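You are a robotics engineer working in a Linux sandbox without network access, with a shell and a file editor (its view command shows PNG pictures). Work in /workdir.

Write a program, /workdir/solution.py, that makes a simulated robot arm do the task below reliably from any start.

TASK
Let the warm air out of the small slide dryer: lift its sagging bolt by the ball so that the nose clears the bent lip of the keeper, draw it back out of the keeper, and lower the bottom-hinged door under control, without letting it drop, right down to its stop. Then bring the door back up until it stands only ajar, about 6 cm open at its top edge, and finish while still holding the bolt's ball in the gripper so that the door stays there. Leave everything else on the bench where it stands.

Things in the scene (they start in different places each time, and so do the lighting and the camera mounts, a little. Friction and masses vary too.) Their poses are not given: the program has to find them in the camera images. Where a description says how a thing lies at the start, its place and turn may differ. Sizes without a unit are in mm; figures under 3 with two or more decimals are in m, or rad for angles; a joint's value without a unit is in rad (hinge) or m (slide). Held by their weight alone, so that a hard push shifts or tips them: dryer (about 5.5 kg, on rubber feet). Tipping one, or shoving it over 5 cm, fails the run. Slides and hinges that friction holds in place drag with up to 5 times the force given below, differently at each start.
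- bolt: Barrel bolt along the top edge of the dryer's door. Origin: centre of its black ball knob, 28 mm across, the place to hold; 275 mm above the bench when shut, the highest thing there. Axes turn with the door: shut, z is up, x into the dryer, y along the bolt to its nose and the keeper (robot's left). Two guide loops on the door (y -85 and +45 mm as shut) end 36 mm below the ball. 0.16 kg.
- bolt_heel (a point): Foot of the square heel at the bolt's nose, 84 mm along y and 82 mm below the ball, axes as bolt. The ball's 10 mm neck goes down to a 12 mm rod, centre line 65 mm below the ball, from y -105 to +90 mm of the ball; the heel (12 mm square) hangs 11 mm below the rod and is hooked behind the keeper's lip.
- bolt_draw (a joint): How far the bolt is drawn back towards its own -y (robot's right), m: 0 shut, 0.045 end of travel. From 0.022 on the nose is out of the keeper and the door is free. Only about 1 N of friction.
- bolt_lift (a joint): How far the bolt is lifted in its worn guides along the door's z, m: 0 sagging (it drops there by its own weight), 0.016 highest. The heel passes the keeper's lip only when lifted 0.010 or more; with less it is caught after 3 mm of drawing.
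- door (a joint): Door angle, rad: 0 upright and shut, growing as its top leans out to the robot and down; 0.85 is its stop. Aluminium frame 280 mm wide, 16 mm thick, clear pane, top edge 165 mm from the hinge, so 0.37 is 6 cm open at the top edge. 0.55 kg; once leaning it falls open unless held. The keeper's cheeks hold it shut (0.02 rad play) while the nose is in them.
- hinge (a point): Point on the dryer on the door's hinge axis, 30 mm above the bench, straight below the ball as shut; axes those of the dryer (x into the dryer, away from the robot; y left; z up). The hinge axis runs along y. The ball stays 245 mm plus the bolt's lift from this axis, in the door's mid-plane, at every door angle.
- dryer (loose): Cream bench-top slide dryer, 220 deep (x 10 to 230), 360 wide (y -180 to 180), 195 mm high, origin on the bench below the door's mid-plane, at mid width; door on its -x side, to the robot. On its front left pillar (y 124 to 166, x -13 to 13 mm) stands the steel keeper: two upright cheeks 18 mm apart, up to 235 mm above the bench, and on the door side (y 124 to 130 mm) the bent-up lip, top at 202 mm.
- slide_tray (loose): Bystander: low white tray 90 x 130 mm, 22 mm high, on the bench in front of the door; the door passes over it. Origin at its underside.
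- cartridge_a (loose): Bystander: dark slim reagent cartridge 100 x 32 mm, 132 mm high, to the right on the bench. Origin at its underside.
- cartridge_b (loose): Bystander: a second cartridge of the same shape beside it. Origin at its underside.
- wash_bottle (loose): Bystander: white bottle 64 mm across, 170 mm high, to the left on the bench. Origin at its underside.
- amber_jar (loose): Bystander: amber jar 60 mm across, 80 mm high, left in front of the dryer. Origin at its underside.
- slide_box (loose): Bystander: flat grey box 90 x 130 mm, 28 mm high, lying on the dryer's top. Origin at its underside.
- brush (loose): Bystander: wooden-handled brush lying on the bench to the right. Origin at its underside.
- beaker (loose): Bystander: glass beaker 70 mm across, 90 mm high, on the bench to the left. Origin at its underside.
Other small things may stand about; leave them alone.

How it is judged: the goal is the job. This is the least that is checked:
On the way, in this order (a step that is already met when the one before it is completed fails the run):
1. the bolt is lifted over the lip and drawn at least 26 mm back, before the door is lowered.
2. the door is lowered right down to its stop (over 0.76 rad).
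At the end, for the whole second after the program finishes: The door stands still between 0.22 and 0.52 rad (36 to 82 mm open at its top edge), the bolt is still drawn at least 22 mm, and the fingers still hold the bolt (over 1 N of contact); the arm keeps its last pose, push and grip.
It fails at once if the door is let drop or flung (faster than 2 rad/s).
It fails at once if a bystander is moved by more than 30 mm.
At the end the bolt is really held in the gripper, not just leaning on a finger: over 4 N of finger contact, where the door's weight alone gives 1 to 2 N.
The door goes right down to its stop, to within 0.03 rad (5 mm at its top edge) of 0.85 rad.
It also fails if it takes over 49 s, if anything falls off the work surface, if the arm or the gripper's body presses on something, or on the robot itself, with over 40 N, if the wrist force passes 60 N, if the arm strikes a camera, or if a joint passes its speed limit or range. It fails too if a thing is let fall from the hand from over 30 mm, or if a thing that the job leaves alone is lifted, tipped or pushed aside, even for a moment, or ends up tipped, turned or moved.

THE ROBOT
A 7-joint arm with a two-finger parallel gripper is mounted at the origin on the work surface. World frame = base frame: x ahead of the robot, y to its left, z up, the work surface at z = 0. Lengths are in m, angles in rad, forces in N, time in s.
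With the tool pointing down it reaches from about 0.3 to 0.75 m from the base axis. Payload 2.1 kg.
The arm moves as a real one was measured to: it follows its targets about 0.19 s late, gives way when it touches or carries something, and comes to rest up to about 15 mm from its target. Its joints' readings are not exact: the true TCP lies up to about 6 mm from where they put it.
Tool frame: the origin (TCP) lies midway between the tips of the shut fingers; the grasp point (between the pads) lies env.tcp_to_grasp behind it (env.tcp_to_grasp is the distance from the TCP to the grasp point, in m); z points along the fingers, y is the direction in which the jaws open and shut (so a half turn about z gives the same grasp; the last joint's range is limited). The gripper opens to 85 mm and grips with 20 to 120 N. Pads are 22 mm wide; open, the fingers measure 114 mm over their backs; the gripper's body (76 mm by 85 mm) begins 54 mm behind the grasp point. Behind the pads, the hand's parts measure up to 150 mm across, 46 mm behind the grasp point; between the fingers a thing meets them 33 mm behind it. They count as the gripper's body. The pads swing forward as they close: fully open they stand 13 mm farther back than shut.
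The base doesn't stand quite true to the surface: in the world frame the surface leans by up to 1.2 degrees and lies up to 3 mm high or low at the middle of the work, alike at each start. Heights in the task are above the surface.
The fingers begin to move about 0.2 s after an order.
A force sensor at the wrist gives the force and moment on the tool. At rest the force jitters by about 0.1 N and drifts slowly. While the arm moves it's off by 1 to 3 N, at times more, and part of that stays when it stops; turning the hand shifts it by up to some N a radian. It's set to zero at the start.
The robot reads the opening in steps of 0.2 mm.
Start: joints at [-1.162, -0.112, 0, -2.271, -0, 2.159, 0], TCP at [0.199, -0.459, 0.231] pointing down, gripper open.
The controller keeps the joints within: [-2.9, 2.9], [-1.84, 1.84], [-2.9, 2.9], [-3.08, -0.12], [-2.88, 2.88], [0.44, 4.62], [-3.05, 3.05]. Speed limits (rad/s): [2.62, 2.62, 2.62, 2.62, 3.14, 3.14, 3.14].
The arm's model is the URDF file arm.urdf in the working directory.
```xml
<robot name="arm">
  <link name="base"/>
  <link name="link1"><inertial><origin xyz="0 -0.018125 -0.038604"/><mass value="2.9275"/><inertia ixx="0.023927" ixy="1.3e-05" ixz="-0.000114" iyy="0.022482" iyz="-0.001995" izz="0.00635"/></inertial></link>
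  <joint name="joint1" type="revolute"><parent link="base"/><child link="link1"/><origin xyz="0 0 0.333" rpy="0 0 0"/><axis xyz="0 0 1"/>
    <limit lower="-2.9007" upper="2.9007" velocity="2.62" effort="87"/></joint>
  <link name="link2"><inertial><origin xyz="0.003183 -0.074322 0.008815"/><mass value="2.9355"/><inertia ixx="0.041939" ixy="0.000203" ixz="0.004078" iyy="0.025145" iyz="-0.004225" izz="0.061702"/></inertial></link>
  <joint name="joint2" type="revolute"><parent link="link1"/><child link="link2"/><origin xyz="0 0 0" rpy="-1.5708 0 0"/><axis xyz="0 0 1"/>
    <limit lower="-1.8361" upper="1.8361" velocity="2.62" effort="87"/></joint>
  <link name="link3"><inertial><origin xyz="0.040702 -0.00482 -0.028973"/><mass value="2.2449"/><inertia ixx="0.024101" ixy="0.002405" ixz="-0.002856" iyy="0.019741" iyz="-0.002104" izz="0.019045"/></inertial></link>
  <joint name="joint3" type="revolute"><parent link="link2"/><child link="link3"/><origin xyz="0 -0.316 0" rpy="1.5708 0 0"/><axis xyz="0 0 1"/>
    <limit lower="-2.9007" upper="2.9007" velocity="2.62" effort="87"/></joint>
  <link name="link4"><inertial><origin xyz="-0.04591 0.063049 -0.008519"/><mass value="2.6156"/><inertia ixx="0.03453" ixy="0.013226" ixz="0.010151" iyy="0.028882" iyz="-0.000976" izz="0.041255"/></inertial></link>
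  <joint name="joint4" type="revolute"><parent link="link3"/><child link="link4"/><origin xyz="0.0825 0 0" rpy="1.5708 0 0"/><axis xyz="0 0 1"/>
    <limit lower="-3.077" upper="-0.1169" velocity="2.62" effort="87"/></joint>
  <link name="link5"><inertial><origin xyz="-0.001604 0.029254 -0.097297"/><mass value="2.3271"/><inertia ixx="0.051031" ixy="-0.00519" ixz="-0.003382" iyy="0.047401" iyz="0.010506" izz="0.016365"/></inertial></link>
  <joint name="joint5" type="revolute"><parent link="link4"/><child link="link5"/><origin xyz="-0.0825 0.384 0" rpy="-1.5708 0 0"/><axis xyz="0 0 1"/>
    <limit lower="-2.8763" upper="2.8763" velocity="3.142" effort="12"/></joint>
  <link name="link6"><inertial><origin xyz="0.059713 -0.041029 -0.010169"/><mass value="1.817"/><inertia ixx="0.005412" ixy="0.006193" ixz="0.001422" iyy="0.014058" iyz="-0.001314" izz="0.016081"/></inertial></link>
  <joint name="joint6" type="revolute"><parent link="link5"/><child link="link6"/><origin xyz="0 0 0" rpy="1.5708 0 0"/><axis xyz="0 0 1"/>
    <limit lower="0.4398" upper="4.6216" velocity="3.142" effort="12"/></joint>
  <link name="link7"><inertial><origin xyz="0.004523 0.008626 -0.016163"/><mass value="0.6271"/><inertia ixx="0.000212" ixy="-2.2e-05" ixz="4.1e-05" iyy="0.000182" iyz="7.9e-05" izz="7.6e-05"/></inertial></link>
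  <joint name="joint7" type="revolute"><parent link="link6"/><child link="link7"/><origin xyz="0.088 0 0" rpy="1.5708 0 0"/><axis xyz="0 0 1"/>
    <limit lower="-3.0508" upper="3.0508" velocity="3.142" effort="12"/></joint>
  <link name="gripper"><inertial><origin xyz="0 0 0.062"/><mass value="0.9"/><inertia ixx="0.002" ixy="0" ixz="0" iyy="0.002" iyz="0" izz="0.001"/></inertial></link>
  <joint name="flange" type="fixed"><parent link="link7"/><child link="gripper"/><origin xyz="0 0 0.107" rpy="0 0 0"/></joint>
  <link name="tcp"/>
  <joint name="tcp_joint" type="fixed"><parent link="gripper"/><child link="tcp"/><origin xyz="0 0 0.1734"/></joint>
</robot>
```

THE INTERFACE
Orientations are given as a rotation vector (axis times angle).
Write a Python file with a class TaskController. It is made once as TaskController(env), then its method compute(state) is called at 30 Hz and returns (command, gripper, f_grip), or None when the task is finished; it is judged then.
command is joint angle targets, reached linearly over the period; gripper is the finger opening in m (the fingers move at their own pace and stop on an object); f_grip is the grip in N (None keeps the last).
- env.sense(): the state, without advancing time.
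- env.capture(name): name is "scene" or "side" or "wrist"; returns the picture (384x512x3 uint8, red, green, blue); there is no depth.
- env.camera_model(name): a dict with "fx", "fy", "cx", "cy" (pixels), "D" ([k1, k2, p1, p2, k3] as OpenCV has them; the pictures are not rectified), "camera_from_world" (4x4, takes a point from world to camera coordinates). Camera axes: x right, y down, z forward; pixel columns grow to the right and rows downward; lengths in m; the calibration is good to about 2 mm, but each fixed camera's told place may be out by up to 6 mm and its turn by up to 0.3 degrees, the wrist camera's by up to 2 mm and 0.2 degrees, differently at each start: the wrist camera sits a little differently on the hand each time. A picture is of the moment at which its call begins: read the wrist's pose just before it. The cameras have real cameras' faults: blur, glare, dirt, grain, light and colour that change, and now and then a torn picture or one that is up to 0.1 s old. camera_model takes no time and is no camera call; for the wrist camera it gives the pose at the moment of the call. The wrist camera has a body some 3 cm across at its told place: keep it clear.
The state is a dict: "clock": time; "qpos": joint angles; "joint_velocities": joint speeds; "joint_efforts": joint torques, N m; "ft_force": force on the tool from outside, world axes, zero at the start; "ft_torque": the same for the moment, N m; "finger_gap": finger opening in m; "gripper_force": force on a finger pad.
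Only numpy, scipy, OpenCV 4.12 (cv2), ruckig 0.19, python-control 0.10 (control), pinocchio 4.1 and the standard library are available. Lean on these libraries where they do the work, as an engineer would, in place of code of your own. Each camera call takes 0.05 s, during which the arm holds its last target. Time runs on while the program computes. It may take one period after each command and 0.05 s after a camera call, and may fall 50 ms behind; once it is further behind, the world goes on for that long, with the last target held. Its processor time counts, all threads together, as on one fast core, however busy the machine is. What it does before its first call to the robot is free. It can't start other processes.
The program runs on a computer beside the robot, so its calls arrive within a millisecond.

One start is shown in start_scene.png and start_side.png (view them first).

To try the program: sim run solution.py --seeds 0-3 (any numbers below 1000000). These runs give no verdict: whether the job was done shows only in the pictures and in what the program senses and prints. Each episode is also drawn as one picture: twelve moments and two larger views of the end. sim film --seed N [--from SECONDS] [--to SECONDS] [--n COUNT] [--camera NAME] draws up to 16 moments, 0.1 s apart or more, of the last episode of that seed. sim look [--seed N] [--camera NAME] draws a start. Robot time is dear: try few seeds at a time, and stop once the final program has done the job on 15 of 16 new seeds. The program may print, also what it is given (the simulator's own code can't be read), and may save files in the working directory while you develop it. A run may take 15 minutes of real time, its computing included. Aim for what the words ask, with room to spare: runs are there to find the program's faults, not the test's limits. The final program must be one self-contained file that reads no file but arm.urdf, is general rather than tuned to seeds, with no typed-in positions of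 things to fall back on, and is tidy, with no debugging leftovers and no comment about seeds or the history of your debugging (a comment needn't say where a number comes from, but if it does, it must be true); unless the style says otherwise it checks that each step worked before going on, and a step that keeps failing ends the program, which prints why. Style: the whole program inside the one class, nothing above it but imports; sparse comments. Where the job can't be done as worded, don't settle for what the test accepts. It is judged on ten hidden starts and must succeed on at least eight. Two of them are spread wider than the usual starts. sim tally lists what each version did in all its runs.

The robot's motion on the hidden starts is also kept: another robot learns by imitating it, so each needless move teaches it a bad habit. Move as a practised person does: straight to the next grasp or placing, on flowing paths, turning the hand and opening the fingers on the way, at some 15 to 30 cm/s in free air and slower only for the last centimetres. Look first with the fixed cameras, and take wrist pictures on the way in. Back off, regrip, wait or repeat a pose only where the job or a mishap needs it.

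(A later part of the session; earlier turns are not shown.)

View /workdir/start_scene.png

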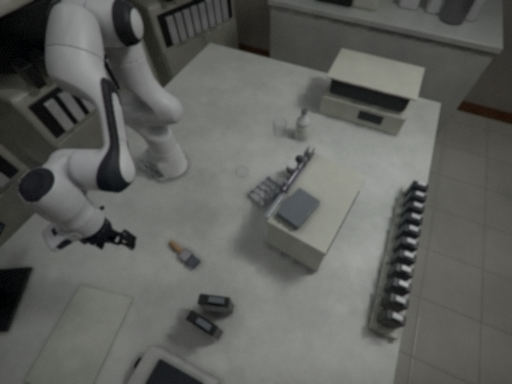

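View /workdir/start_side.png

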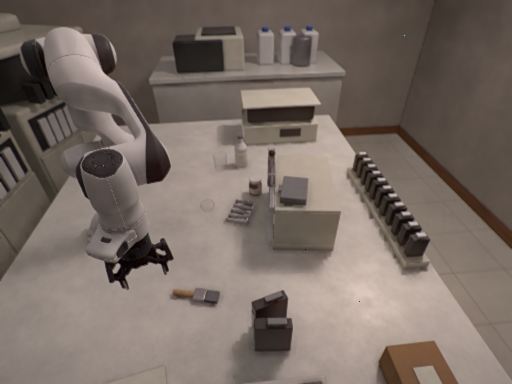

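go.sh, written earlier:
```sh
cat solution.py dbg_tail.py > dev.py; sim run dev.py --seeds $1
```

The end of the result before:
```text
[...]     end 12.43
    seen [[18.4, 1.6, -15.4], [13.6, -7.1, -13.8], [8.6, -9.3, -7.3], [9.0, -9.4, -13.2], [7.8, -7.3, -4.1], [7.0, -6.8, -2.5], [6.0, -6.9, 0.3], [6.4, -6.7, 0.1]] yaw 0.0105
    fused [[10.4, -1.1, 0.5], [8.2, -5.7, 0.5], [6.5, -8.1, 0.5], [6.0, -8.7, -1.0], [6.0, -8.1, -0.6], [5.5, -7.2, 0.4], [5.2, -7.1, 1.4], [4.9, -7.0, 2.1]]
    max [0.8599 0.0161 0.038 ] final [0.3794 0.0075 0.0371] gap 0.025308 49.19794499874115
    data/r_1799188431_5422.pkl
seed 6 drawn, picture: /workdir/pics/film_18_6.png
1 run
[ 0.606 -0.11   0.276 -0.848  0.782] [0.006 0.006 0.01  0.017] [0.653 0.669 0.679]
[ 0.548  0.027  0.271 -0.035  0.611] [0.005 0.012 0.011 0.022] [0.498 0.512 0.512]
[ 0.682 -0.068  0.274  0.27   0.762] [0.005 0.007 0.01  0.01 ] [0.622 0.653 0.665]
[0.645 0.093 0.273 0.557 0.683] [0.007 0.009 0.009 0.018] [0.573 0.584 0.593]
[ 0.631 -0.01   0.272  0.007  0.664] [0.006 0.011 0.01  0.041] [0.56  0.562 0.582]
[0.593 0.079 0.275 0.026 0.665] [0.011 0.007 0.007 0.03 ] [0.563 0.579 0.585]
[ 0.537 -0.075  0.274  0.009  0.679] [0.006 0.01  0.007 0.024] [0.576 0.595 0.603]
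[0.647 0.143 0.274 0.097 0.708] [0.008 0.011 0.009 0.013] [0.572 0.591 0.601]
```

```bash
cd /workdir; sh go.sh 100-103 | grep -v -e seen -e drawn;  sh go.sh 104-107 | grep -v -e seen -e drawn
cat > ba.py <<'E'
import pickle,glob,cv2,numpy as np
r=[]
for f in sorted(glob.glob('data/r_*')):
    I=pickle.load(open(f,'rb'))['im']; N=lambda im:cv2.convertScaleAbs(im[...,::-1],alpha=130/im.mean())
    a,b=(cv2.cvtColor(N(I[k][3]),cv2.COLOR_BGR2GRAY) for k in (1,-1))
    r.append(np.hstack([N(I[-3][3]),cv2.resize(np.dstack([a,a,b])[80:368,80:464],(512,384))]))
cv2.imwrite('pics/ba.png',np.vstack([np.hstack(r[i:i+2]) for i in range(0,len(r),2)]))
E
python ba.py
```

View /workdir/pics/ba.png

```text
seed 100: ran (12.39 s, 0.07 s of it while the program computed)
  peaks (forces smoothed over 0.04 s; joint_speed as a share of its limit): {'wrist_N': 4.11, 'joint_speed': 0.27}
  printed:
    score 0.625
    fixed [ 0.6633  0.1414  0.2691 -0.114 ]
    end 10.44
    fused [[10.3, -11.4, 5.9], [13.0, -6.3, 5.3], [11.6, -8.0, 5.3], [9.6, -9.2, 7.4], [7.9, -9.3, 9.7], [6.7, -8.9, 11.1]]
    max [0.8587 0.0155 0.039 ] final [0.3806 0.0073 0.039 ] gap 0.025308 49.28835690021515
    data/r_1799188519_6699.pkl
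seed 101: ran (12.12 s, 0.11 s of it while the program computed)
  peaks (forces smoothed over 0.04 s; joint_speed as a share of its limit): {'wrist_N': 4.52, 'joint_speed': 0.28}
  printed:
    score 0.743
    fixed [ 0.6744 -0.0599  0.2752 -0.3303]
    end 10.18
    fused [[13.3, -1.9, -0.4], [10.9, -5.3, 0.1], [10.7, -5.7, -0.3], [9.4, -5.5, 1.5], [8.1, -4.8, 2.5], [6.9, -3.9, 5.0]]
    max [0.8591 0.0156 0.0398] final [0.3812 0.0074 0.0398] gap 0.025308 49.258246421813965
    data/r_1799188520_6812.pkl
seed 102: ran (11.8 s, 0.08 s of it while the program computed)
  peaks (forces smoothed over 0.04 s; joint_speed as a share of its limit): {'wrist_N': 4.84, 'joint_speed': 0.23}
  printed:
    score 0.674
    fixed [ 0.5389 -0.0172  0.2734 -0.5   ]
    end 9.85
    fused [[8.8, 3.5, 1.3], [10.9, 7.4, 0.5], [7.9, 2.7, 1.9], [6.9, 1.6, 1.7], [6.5, 1.5, 0.7], [5.9, 2.3, 2.8]]
    max [0.8623 0.0161 0.0405] final [0.3785 0.0066 0.0404] gap 0.02553 49.162182211875916
    data/r_1799188520_5448.pkl
seed 103: ran (11.5 s, 0.08 s of it while the program computed)
  peaks (forces smoothed over 0.04 s; joint_speed as a share of its limit): {'wrist_N': 5.37, 'joint_speed': 0.35}
  printed:
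    score 0.532
    fixed [ 0.5139 -0.1514  0.2812  0.5256]
    end 9.55
    fused [[9.3, -3.2, -6.4], [12.3, -1.0, -6.5], [12.0, -0.8, -6.9], [11.9, -0.4, -8.7], [11.8, 0.2, -7.8], [11.4, 1.1, -6.2]]
    max [0.8568 0.0162 0.0395] final [0.382  0.0085 0.0357] gap 0.025308 49.19356942176819
    data/r_1799188518_5253.pkl
4 run
seed 104: ran (12.57 s, 0.08 s of it while the program computed)
  peaks (forces smoothed over 0.04 s; joint_speed as a share of its limit): {'wrist_N': 4.16, 'joint_speed': 0.25}
  printed:
    score 0.667
    fixed [ 0.6159  0.1808  0.2705 -0.1928]
    end 10.62
    fused [[15.8, 4.4, 4.3], [13.4, -2.0, 5.0], [12.2, -4.4, 5.8], [11.3, -4.5, 6.8], [10.6, -4.1, 7.7], [9.8, -3.6, 8.4]]
    max [0.8618 0.0157 0.0389] final [0.3757 0.0075 0.0389] gap 0.025308 49.198797941207886
    data/r_1799188541_6257.pkl
seed 105: ran (12.82 s, 0.07 s of it while the program computed)
  peaks (forces smoothed over 0.04 s; joint_speed as a share of its limit): {'wrist_N': 5.9, 'joint_speed': 0.3}
  printed:
    score 0.649
    fixed [0.6523 0.2518 0.2762 0.3997]
    end 10.87
    fused [[11.7, 1.4, -1.4], [13.9, 5.4, -2.2], [12.7, 3.8, -2.1], [11.5, 3.0, -1.6], [10.7, 2.6, -2.1], [8.5, 2.6, 2.5]]
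    max [0.8533 0.0161 0.037 ] final [0.3833 0.0074 0.0369] gap 0.02553 49.34534132480621
    data/r_1799188544_6608.pkl
seed 106: ran (11.79 s, 0.07 s of it while the program computed)
  peaks (forces smoothed over 0.04 s; joint_speed as a share of its limit): {'wrist_N': 4.75, 'joint_speed': 0.28}
  printed:
    score 0.691
    fixed [ 0.6276 -0.1143  0.2727  0.1   ]
    end 9.84
    fused [[8.7, -6.3, 2.1], [9.2, -5.9, 2.0], [10.0, -5.3, 1.1], [9.3, -4.9, 0.7], [8.3, -4.3, 2.3], [6.7, -3.4, 6.8]]
    max [0.8597 0.0158 0.0393] final [0.3796 0.0077 0.0346] gap 0.025308 49.16030824184418
    data/r_1799188542_6342.pkl
seed 107: ran (11.99 s, 0.07 s of it while the program computed)
  peaks (forces smoothed over 0.04 s; joint_speed as a share of its limit): {'wrist_N': 4.75, 'joint_speed': 0.27}
  printed:
    score 0.631
    fixed [0.5861 0.0224 0.2688 0.1318]
    end 10.04
    fused [[6.3, -7.8, 5.7], [7.1, -7.1, 5.3], [7.9, -6.2, 4.7], [8.1, -5.6, 4.5], [8.2, -5.0, 3.7], [6.7, -4.3, 6.6]]
    max [0.8544 0.0162 0.0373] final [0.3801 0.0075 0.0369] gap 0.02553 49.1646283864975
    data/r_1799188542_5928.pkl
4 run
```

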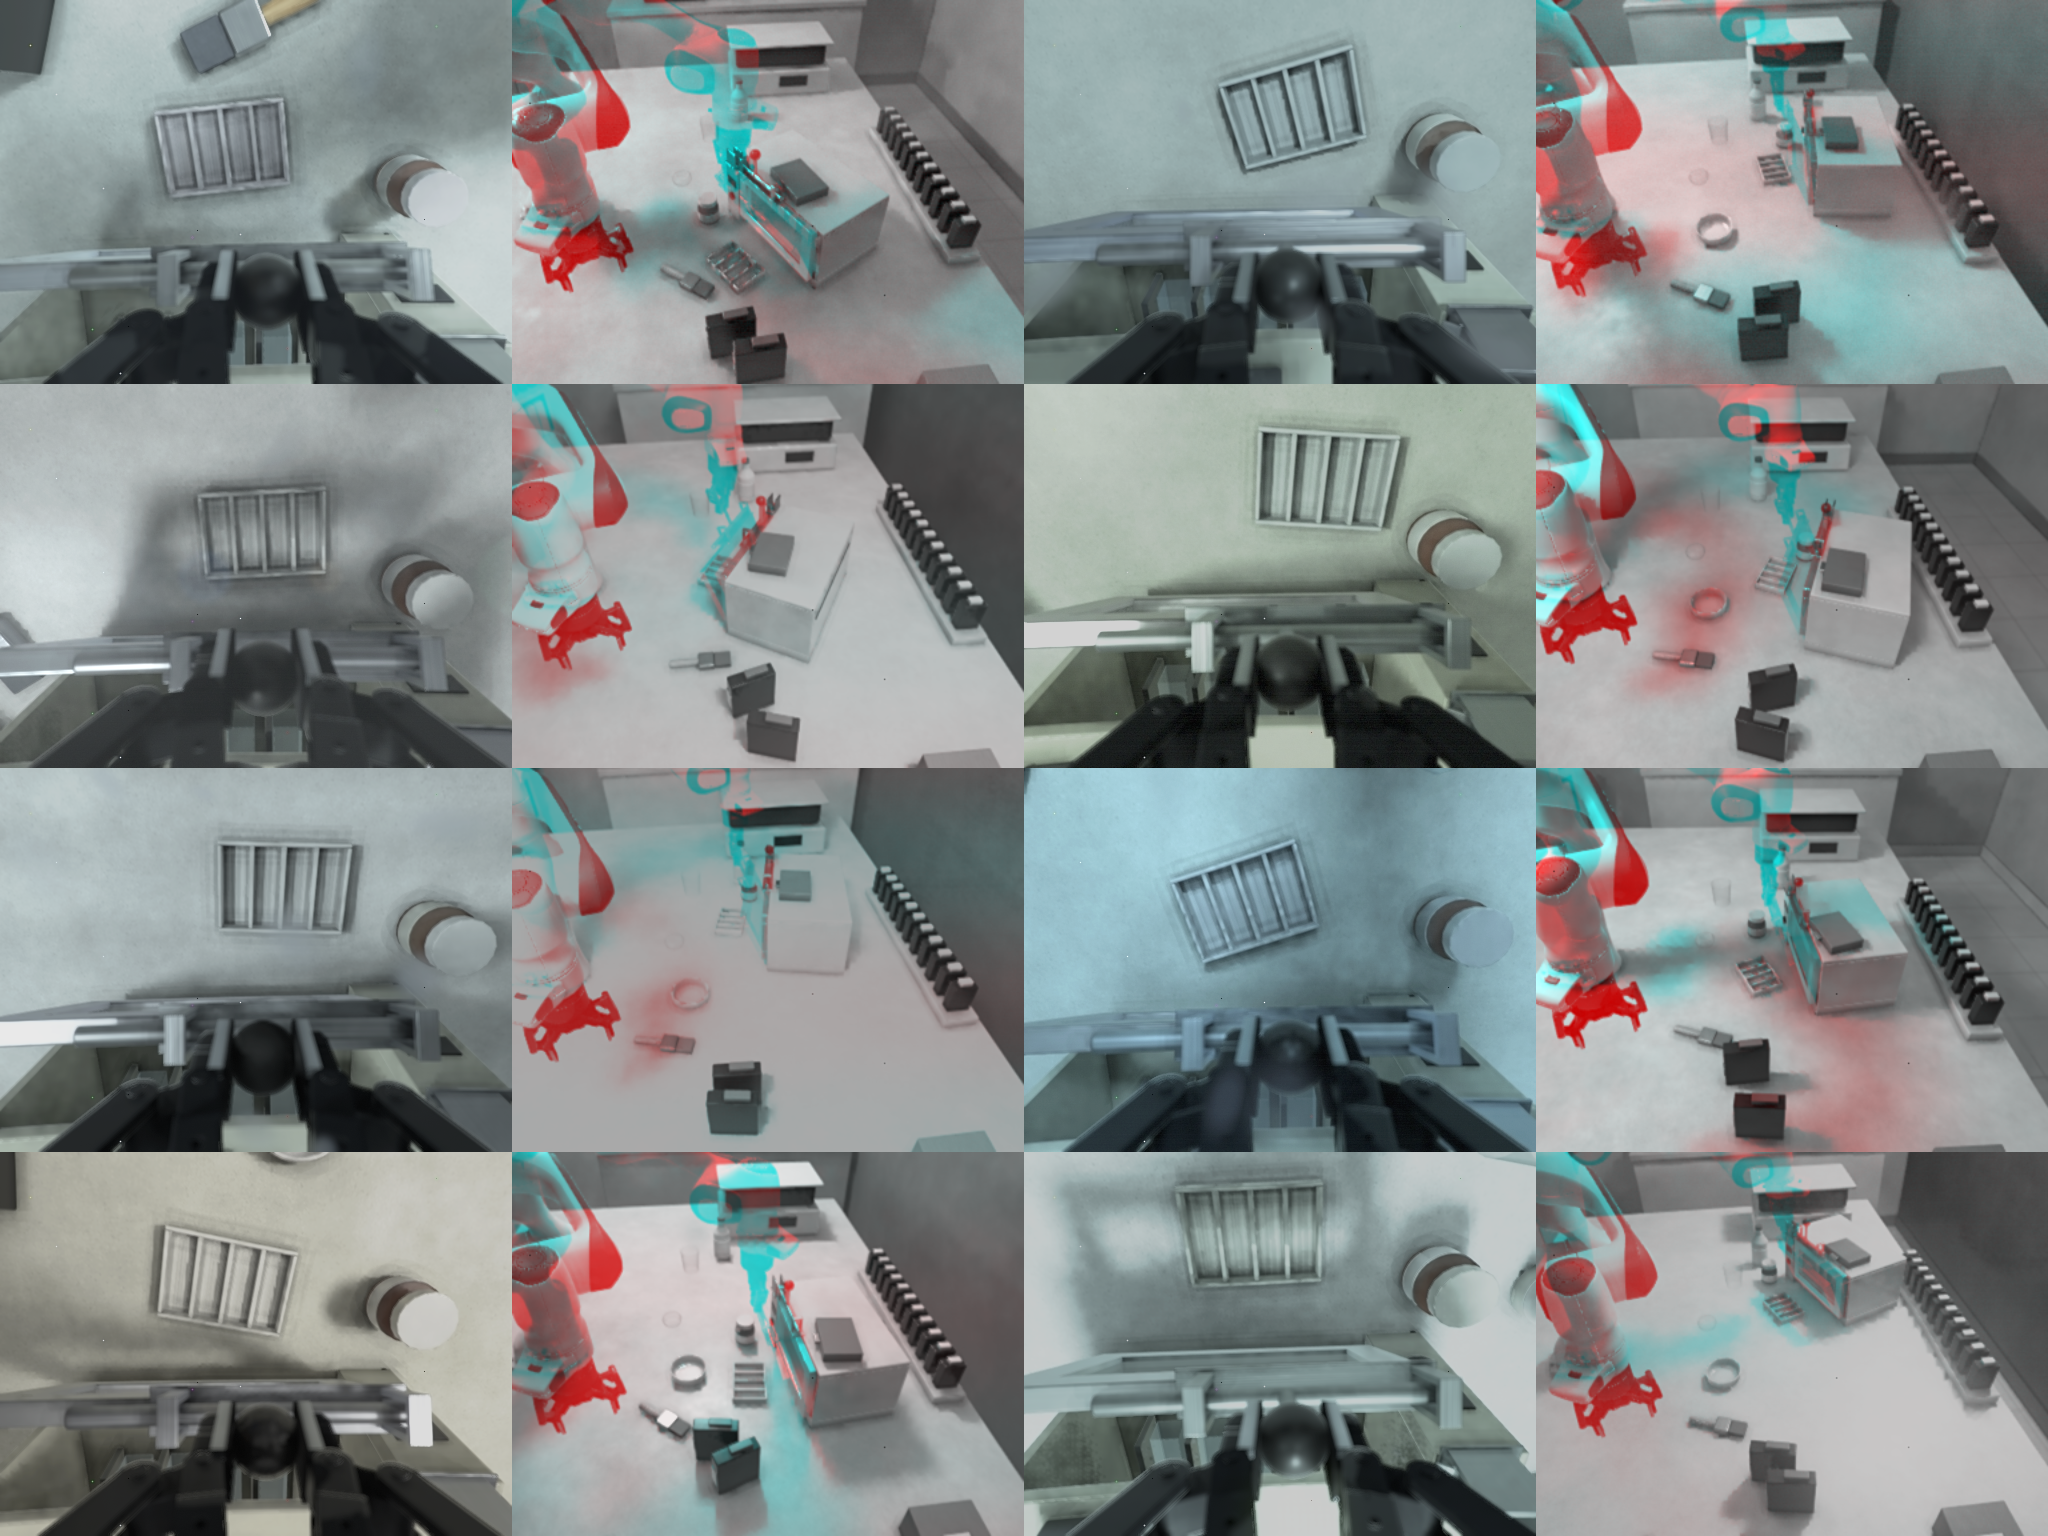

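```bash
cd /workdir; sed -e "s#data/g_#data/r_#" -e "s#; out=\[\]#; out=[]; d={i[0]:(i[2],[i[3]]*2) for i in d['im'][:2]}#" st.py > st2.py; python st2.py; cat solution.py
```

```text
[ 0.514 -0.151  0.281  0.526  0.532] [0.01  0.028 0.011 0.066] [0.408 0.42  0.422]
[ 0.663  0.141  0.269 -0.114  0.625] [0.146 0.253 0.01  1.59 ] [0.286 0.288 0.322]
[ 0.539 -0.017  0.273 -0.5    0.674] [0.008 0.011 0.01  0.013] [0.449 0.477 0.486]
[ 0.674 -0.06   0.275 -0.33   0.743] [0.006 0.008 0.01  0.028] [0.605 0.642 0.656]
[ 0.616  0.181  0.27  -0.193  0.667] [0.006 0.014 0.009 0.036] [0.411 0.446 0.462]
[0.586 0.022 0.269 0.132 0.631] [0.007 0.009 0.008 0.022] [0.507 0.521 0.527]
[ 0.628 -0.114  0.273  0.1    0.691] [0.006 0.01  0.007 0.031] [0.583 0.593 0.62 ]
[0.652 0.252 0.276 0.4   0.649] [0.008 0.021 0.007 0.041] [0.447 0.507 0.538]
from collections import deque

import cv2
import numpy as np
import pinocchio as pin
import ruckig
from scipy import interpolate, ndimage, optimize
from scipy.spatial.transform import Rotation


class TaskController:
    """Unbolts the dryer's door, lowers it to its stop and holds it ajar.

    The jaws close along the hinge axis, so the ball pivots between the pads
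    and the hand keeps one orientation all along the door's arc.
    """

    DT = 1 / 30
    UP = np.array([0.0, 0.0, 1.0])
    BALL_R, BALL_Y, BALL_Z, RADIUS = 0.014, 0.055, 0.275, 0.245
    LIFT_CLEAR, LIFT_MID, DRAW, STOP, AJAR = 0.0145, 0.008, 0.036, 0.85, 0.37
    OPEN, GRIP, BOLT_WEIGHT = 0.085, 50.0, 1.6
    SWING, CREEP = 0.7, 0.13

    # The arm's servo, fitted to recorded motion: per joint, then along and about the world's axes.
    STIFFNESS = np.diag([33, 29, 36, 17, 40, 18, 12]), np.diag([390] * 3 + [19] * 3)
    DAMPING = np.diag([4.6, 7.5, 3.8, 3.6, 4.0, 2.0, 1.5]), np.diag([38] * 3 + [2.6] * 3)
    FRICTION = np.array([0.8, 0.7, 0.45, 0.7, 0.9, 0.5, 0.45])
    DELAY, PREVIEW = 0.06, 0.12

    class Failure(Exception):
        pass

    def __init__(self, env):
        cv2.setNumThreads(1)
        self.env = env
        self.model = pin.buildModelFromUrdf("arm.urdf")
        self.data = self.model.createData()
        self.tcp, self.flange = self.model.getFrameId("tcp"), self.model.getFrameId("gripper")
        self.limits = self.model.lowerPositionLimit + 0.04, self.model.upperPositionLimit - 0.04
        self.edges = self.dryer_edges()
        self.sightings = []
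        self.opening = self.OPEN
        self.trim = np.zeros(7)
        self.force = np.zeros(3)
        self.history = deque(maxlen=20)
        self.steps = self.job()

    def compute(self, state):
        self.state = state
        self.force = 0.6 * self.force + 0.4 * state["ft_force"]
        try:
            return next(self.steps, None)
        except self.Failure as reason:
            print("Stopped:", reason)
            return None

    # The job

    def job(self):
        self.q = self.state["qpos"].copy()
        self.locate_dryer()
        yield from self.approach()
        yield from self.grasp()
        self.start_guiding()
        yield from self.unbolt()
        yield from self.lower_door()
        yield from self.raise_door()
        print("Done: holding the door at %.2f rad, bolt drawn %.0f mm" % (self.door()[0], 1000 * self.door()[2]))

    def approach(self):
        """One arch over to the ball, steered by wrist pictures on the way down."""
        start, start_turn = self.hand()
        lean = np.interp(np.hypot(*self.ball[:2]), [0.42, 0.55, 0.62, 0.8], [-0.35, 0, 0, 0.45])
        grasp_turn = Rotation.from_euler("ZYX", [self.yaw, -lean, np.pi]).as_matrix()
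        twist = pin.log3(grasp_turn @ start_turn.T)
        aim = self.ball.copy()
        knots = [start, start + 0.25 * (aim - start) + 0.13 * self.UP, aim + 0.19 * self.UP, aim + 0.13 * self.UP, aim]
        points = interpolate.BPoly(np.array(knots)[:, None], [0, 1])(np.linspace(0, 1, 400))
        done = np.r_[0, np.cumsum(np.linalg.norm(np.diff(points, axis=0), axis=1))]
        left = done[-1] - done
        speed = np.min([np.sqrt(1.4 * done), np.full_like(done, 0.28), 0.04 + 1.4 * left, np.sqrt(0.3 * left)], 0)
        times = np.r_[0, np.cumsum(2 * np.diff(done) / (speed[1:] + speed[:-1]))]
        path = interpolate.make_interp_spline(times, np.c_[points, left], k=1)
        looks, spare_looks = [0.11, 0.075, 0.045, 0.022, 0.006], 5
        shift = np.zeros(3)
        began = self.now()
        while (t := self.now() - began + self.DT) < times[-1]:
            *point, to_go = path(t)
            shift += 0.2 * (self.ball - aim - shift)
            share = min((done[-1] - to_go) / (done[-1] - 0.14), 1)
            self.turn = pin.exp3(share * share * (3 - 2 * share) * twist) @ start_turn
            yield self.servo(point + shift)
            if looks and to_go < looks[0]:
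                looks.pop(0)
                self.look()
            while to_go < 0.045 and not self.sightings:
                if not spare_looks:
                    raise self.Failure("the wrist camera does not find the ball")
                spare_looks -= 1
                yield self.servo(point + shift)
                self.look()
                began = self.now() - t
            if np.linalg.norm(self.force) > 20:
                raise self.Failure("the hand met something on its way to the ball")

    def grasp(self):
        def miss():
            point, turn = self.hand()
            return abs((self.ball - point) @ turn)

        for _ in range(3):
            yield from self.stay_at_ball(1.5, lambda: all(miss() < [0.004, 0.004, 0.008]))
            self.opening = 0.0
            yield from self.stay_at_ball(0.15)
            self.look()
            yield from self.stay_at_ball(1.2, lambda: self.state["gripper_force"] > 0.6 * self.GRIP)
            yield from self.stay_at_ball(0.05)
            if self.holding() and self.state["finger_gap"] > 0.0235 and all(miss() < [0.006, 0.008, 0.009]):
                return
            print("The ball is not centred between the pads: gripping again")
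            self.opening = self.OPEN
            yield from self.stay_at_ball(1.0, lambda: self.state["finger_gap"] > 0.06)
            self.look()
        raise self.Failure("could not get a good grip on the ball")

    def stay_at_ball(self, seconds, until=lambda: False):
        end = self.now() + seconds
        while self.now() < end and not until():
            yield self.servo(self.point + 0.3 * (self.ball - self.point))

    def holding(self):
        return 0.018 < self.state["finger_gap"] < 0.033 and self.state["gripper_force"] > 10

    def unbolt(self):
        def drawn():
            return self.door()[2] > 0.029

        rest = self.door_force()[1]
        for extra in (0.0, 0.003, 0.006):
            lift, trim = self.LIFT_CLEAR + extra, self.trim
            if (yield from self.guide([0, lift, 0], 2.0, lambda: self.door()[1] > 0.0115 + extra / 2)):
                yield from self.guide([0, lift, self.DRAW], 2.5, lambda: drawn() or self.door_force()[1] - rest > 12)
                if drawn():
                    return
            print("The heel has not cleared the lip")
            self.trim = trim
            self.plan.current_position = [0.0, self.plan.current_position[1], self.door()[2]]
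            self.plan.current_velocity = [0.0, 0.0, 0.0]
        raise self.Failure("the bolt does not come out of the keeper")

    def lower_door(self):
        """Swing down, then creep on until the stop is felt."""
        self.plan.target_velocity = [self.CREEP, 0.0, 0.0]
        near = self.STOP - 0.03
        yield from self.guide([near, self.LIFT_MID, self.DRAW], 3.0,
                              lambda: self.plan.current_position[0] > near - 0.005)
        self.plan.target_velocity = [0.0, 0.0, 0.0]
        hanging, trim = self.door_force()[0], self.trim
        angles = deque([0.0], maxlen=4)

        def at_stop():
            angles.append(self.door()[0])
            push = self.door_force()[0] - hanging
            stalled = np.ptp(angles) < 0.004 and self.plan.current_position[0] > self.STOP + 0.04
            return angles[-1] > near and push > (2.5 if stalled else 8)

        if not (yield from self.guide([self.STOP + 0.1, self.LIFT_MID, self.DRAW], 3.0, at_stop, self.CREEP)):
            raise self.Failure("the door's stop was not felt")
        self.trim = trim
        self.plan.current_velocity = [0.0, 0.0, 0.0]

    def raise_door(self):
        angles = deque(maxlen=5)

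        def ajar():
            angle, _, draw = self.door()
            angles.append(angle)
            return abs(angle - self.AJAR) < 0.025 and np.ptp(angles) < 0.002 and draw > 0.028

        if not (yield from self.guide([self.AJAR, self.LIFT_MID, self.DRAW], 5.0, ajar)):
            raise self.Failure("the door did not come to rest ajar")

    # Moving the ball in the door's coordinates: door angle, bolt lift, bolt draw

    def start_guiding(self):
        self.origin = self.hand()[0] - self.RADIUS * self.UP
        self.axes = pin.exp3(self.yaw * self.UP)
        self.planner = ruckig.Ruckig(3, self.DT)
        self.plan = ruckig.InputParameter(3)
        self.plan.synchronization = ruckig.Synchronization.No
        self.plan.current_position = [0.0, 0.0, 0.0]
        self.plan.max_acceleration = [1.6, 0.18, 0.35]
        self.plan.max_jerk = [15.0, 3.0, 4.0]

    def door(self):
        x, y, z = (self.hand()[0] - self.origin) @ self.axes
        return np.array([np.arctan2(-x, z), np.hypot(x, z) - self.RADIUS, -y])

    def door_force(self):
        return self.force @ self.axes @ pin.exp3(np.array([0, -self.door()[0], 0]))

    def guide(self, target, seconds, until, swing=SWING):
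        """Head for the target; True once the condition is met, False if time runs out."""
        self.plan.target_position = target
        self.plan.max_velocity = [swing, 0.04, 0.08]
        step = ruckig.OutputParameter(3)
        for _ in range(round(seconds / self.DT)):
            self.planner.update(self.plan, step)
            step.pass_to_input(self.plan)
            angle, lift, draw = step.new_position
            arm = self.RADIUS + lift
            yield self.servo(self.origin + self.axes @ [-arm * np.sin(angle), -draw, arm * np.cos(angle)])
            if not self.holding():
                raise self.Failure("the ball slipped out of the fingers")
            if np.linalg.norm(self.force) > 30:
                raise self.Failure("the door or its bolt is jammed")
            if until():
                return True
        return False

    # The arm

    def now(self):
        return self.env.sense()["clock"]

    def hand(self):
        pin.framesForwardKinematics(self.model, self.data, self.state["qpos"])
        pose = self.data.oMf[self.tcp]
        return pose.translation - self.env.tcp_to_grasp * pose.rotation[:, 2], pose.rotation.copy()

    def solve(self, point):
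        tip = point + self.env.tcp_to_grasp * self.turn[:, 2]
        q = self.q
        for _ in range(3):
            jac = pin.computeFrameJacobian(self.model, self.data, q, self.tcp, pin.LOCAL_WORLD_ALIGNED)
            pose = pin.updateFramePlacement(self.model, self.data, self.tcp)
            error = np.r_[tip - pose.translation, pin.log3(self.turn @ pose.rotation.T)]
            rest = -0.1 * q * (np.arange(7) == 2)
            q = q + rest + jac.T @ np.linalg.solve(jac @ jac.T + 1e-4 * np.eye(6), error - jac @ rest)
        return np.clip(np.clip(q, *self.limits), self.q - 0.08, self.q + 0.08)

    def servo(self, point):
        """Command that takes the hand through the point a moment later, despite lag, friction and sag."""
        self.point, self.q = point, self.solve(point)
        due, h = self.now() + self.DT, self.PREVIEW
        self.history.append(np.r_[due, self.q])
        times, *joints = np.array(self.history).T
        moments = [due - h, due - 2 * h, self.state["clock"] - h - self.DELAY]
        q, before, expected = np.array([np.interp(moments, times, j) for j in joints]).T
        speed, acceleration = (self.q - before) / (2 * h), (self.q - 2 * q + before) / h ** 2
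        jac = pin.computeFrameJacobian(self.model, self.data, q, self.flange, pin.LOCAL_WORLD_ALIGNED)
        stiffness, damping = (joint + jac.T @ hand @ jac for joint, hand in (self.STIFFNESS, self.DAMPING))
        error = expected - self.state["qpos"]
        torque = (pin.crba(self.model, self.data, q) @ acceleration + damping @ speed
                  + 0.8 * self.FRICTION * np.tanh((speed + 1.5 * error) / 0.015))
        if self.holding():
            torque += self.BOLT_WEIGHT * jac[2]
        self.trim = np.clip(self.trim + 1.5 * self.DT * error, -0.05, 0.05)
        command = q + np.linalg.solve(stiffness, torque) + self.trim
        return np.clip(command, *self.limits), self.opening, self.GRIP

    # Vision

    def dryer_edges(self):
        """Points on the dryer's edges about the ball, their directions and the adjoining faces."""
        front, back, side, top, foot = 0.01, 0.23, 0.18, 0.195, 0.006
        x, y, z = np.eye(3)
        lines = [((back, -side, top), (back, side, top), z, x),
                 ((back, -side, foot), (back, side, foot), x, x),
                 ((-0.008, -0.16, top), (-0.008, 0.12, top), z, -x),
                 ((0.009, -0.16, top), (0.009, 0.12, top), z, z),
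                 ((front, -side, foot), (front, -side, top), -x, -y)]
        for s in (-1, 1):
            lines += [((front, s * side, top), (back, s * side, top), z, s * y),
                      ((front, s * side, foot), (back, s * side, foot), s * y, s * y),
                      ((back, s * side, foot), (back, s * side, top), x, s * y)]
        rows = []
        for a, b, *faces in lines:
            span = np.subtract(b, a)
            length = np.linalg.norm(span)
            for s in np.linspace(0.04, 0.96, int(length / 0.012)):
                rows.append([a + s * span - [0, self.BALL_Y, self.BALL_Z], span / length, *faces])
        return np.array(rows).transpose(1, 0, 2)

    def view(self, name):
        view = dict(self.env.camera_model(name))
        picture = self.env.capture(name).astype(np.float32)
        level = np.log(cv2.GaussianBlur(picture, (0, 0), 0.9) + 0.1 * picture.mean() + 1)
        view["grey"] = cv2.transform(level, np.full((1, 3), 1 / 3))
        layers = cv2.merge([view["grey"], 2.5 * (level[..., 2] - view["grey"])])
        view["gradient"] = np.dstack([cv2.Sobel(layers, -1, *d, scale=1 / 8) for d in ((1, 0), (0, 1))])
        view["eye"] = np.linalg.inv(view["camera_from_world"])[:3, 3]
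        return view

    @staticmethod
    def project(view, points):
        pose = view["camera_from_world"]
        local = points @ pose[:3, :3].T + pose[:3, 3]
        x, y = local[..., 0] / local[..., 2], local[..., 1] / local[..., 2]
        k1, k2, p1, p2, k3 = view["D"]
        r = x * x + y * y
        gain = 1 + r * (k1 + r * (k2 + r * k3)) + 2 * (p1 * y + p2 * x)
        return np.stack([view["fx"] * (x * gain + p2 * r) + view["cx"],
                         view["fy"] * (y * gain + p1 * r) + view["cy"]], -1)

    @staticmethod
    def sample(image, pixels):
        return cv2.remap(image, pixels.astype(np.float32), None, cv2.INTER_LINEAR)

    def ball_score(self, view, points, inner=0.5, outer=1.6):
        centre = self.project(view, points)[:, None]
        size = view["fx"] * self.BALL_R / np.linalg.norm(points - view["eye"], axis=1)
        angles = np.arange(12) * np.pi / 6
        ring = size[:, None, None] * np.c_[np.cos(angles), np.sin(angles)]
        inside, outside = (self.sample(view["grey"], centre + k * ring) for k in (inner, outer))
        return np.tanh((outside - inside) / 0.4).mean(1) * (inside.min(1) > 0)

    def edge_score(self, view, poses):
        turns = Rotation.from_rotvec(-poses[:, 3:] * self.UP).as_matrix()
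        points, directions, face_a, face_b = (part @ turns for part in self.edges)
        points += poses[:, None, :3]
        sight = view["eye"] - points
        visible = ((sight * face_a).sum(-1) > 0) | ((sight * face_b).sum(-1) > 0)
        pixels = self.project(view, points)
        t = self.project(view, points + 0.002 * directions) - pixels
        t /= np.linalg.norm(t, axis=-1, keepdims=True)
        g = self.sample(view["gradient"], pixels)
        across = np.linalg.norm(g[..., :2] * t[..., 1:] - g[..., 2:] * t[..., :1], axis=-1)
        along = np.linalg.norm(g[..., :2] * t[..., :1] + g[..., 2:] * t[..., 1:], axis=-1)
        return ((across - along) / (across + along + 0.03) * visible).sum(1) / visible.sum(1)

    def dryer_score(self, views, poses):
        return np.mean([self.edge_score(v, poses) + 0.3 * self.ball_score(v, poses[:, :3]) for v in views], 0)

    def locate_dryer(self):
        views = []
        for enough in (0.53, 0.5, 0.45):
            views += [self.view("scene"), self.view("side")]
            pose, score = self.fit_dryer(views)
            if score > enough:
                self.ball, self.yaw = pose[:3], pose[3]
                return
        raise self.Failure("the fixed cameras do not find the dryer")

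    def fit_dryer(self, views):
        """Try dark spots at the ball's height, turning the dryer's outline about each."""
        xs, ys = np.mgrid[0.28:0.88:0.005, -0.45:0.45:0.005]
        grid = np.c_[xs.ravel(), ys.ravel(), np.full(xs.size, self.BALL_Z)]
        dark = np.min([self.ball_score(v, grid) for v in views], 0)
        peaks = np.flatnonzero(dark == ndimage.maximum_filter(dark.reshape(xs.shape), 5).ravel())
        poses = np.array([[*grid[k], yaw] for k in peaks[np.argsort(-dark[peaks])[:6]]
                          for yaw in np.radians(np.arange(-100, 101, 2.5))])
        best = poses[self.dryer_score(views, poses).argmax()]
        simplex = np.vstack([best, best + np.diag([0.004, 0.004, 0.004, 0.025])])
        fit = optimize.minimize(lambda p: 200 * (p[2] - self.BALL_Z) ** 2 - self.dryer_score(views, p[None])[0],
                                best, method="Nelder-Mead",
                                options=dict(initial_simplex=simplex, xatol=3e-4, fatol=1e-3, maxfev=120))
        return fit.x, -fit.fun

    def look(self):
        state = self.env.sense()
        jac = pin.computeFrameJacobian(self.model, self.data, state["qpos"], self.tcp, pin.LOCAL_WORLD_ALIGNED)
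        view = self.view("wrist")
        seen = self.sight_ball(view)
        if seen is not None:
            self.sightings.append([view["eye"], seen - view["eye"], jac[:3] @ state["joint_velocities"]])
            self.ball = self.fuse_sightings(view["fx"])

    def fuse_sightings(self, focal):
        """Triangulate, allowing for old pictures and for glare that shrinks the outline."""
        eyes, sights, velocities = np.array(self.sightings).transpose(1, 0, 2)
        ranges, speeds = np.linalg.norm(sights, axis=1), np.linalg.norm(velocities, axis=1)
        rays = sights / ranges[:, None]

        def residuals(p):
            ball, shrink, ages = self.ball + 0.001 * p[:3], p[3], p[4:]
            to_ball = ball - eyes + 0.02 * ages[:, None] * velocities
            aside = np.cross(rays, to_ball) / (0.0005 + 0.01 * speeds[:, None])
            size = focal * self.BALL_R * (1 / np.linalg.norm(to_ball, axis=1) - 1 / ranges) - shrink
            return np.r_[aside.ravel(), size / (0.2 + 6 * speeds), shrink / 0.7, ages, (ball[2] - self.BALL_Z) / 0.004]

        fit = optimize.least_squares(residuals, np.zeros(4 + len(eyes)), loss="soft_l1", ftol=1e-3, max_nfev=25)
        return self.ball + 0.001 * fit.x[:3]

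    def sight_ball(self, view):
        """The ball's centre from its outline in a wrist picture, or None."""
        eye = view["eye"]

        def across(point):
            return np.linalg.svd((point - eye)[None])[2][1:]

        grid = self.ball + np.mgrid[-0.036:0.036:0.0016, -0.036:0.036:0.0016].reshape(2, -1).T @ across(self.ball)
        centre = grid[self.ball_score(view, grid, 0.8, 1.2).argmax()]
        angles, radii = np.arange(48) * np.pi / 24, self.BALL_R * np.linspace(0.65, 1.35, 71)
        spokes = np.c_[np.cos(angles), np.sin(angles)] @ across(centre)
        profiles = np.exp(self.sample(view["grey"], self.project(view, centre + spokes[:, None] * radii[:, None])))
        rise = ndimage.gaussian_filter1d(profiles, 3, order=1, mode="nearest")
        rays = centre + spokes * radii[rise.argmax(1), None] - eye
        rays /= np.linalg.norm(rays, axis=1, keepdims=True)

        # Rays that graze a sphere satisfy ray . cone = 1, with cone = axis / cos(half angle).
        expected = self.BALL_R / np.linalg.norm(centre - eye)
        triples = np.vstack([np.arange(48)[:, None] + [0, k, 2 * k] for k in (9, 12, 15)]) % 48
        cones = np.linalg.pinv(rays[triples]).sum(-1)
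        agree = abs(cones @ rays.T - 1) < 0.04 * expected ** 2
        outline = agree[agree.sum(1).argmax()]
        cone = np.linalg.pinv(rays[outline]).sum(-1)
        sine = np.sqrt(max(1 - 1 / (cone @ cone), 0))
        if outline.mean() < 0.55 or abs(sine / expected - 1) > 0.2:
            return None
        return eye + cone / np.linalg.norm(cone) * self.BALL_R / sine
```

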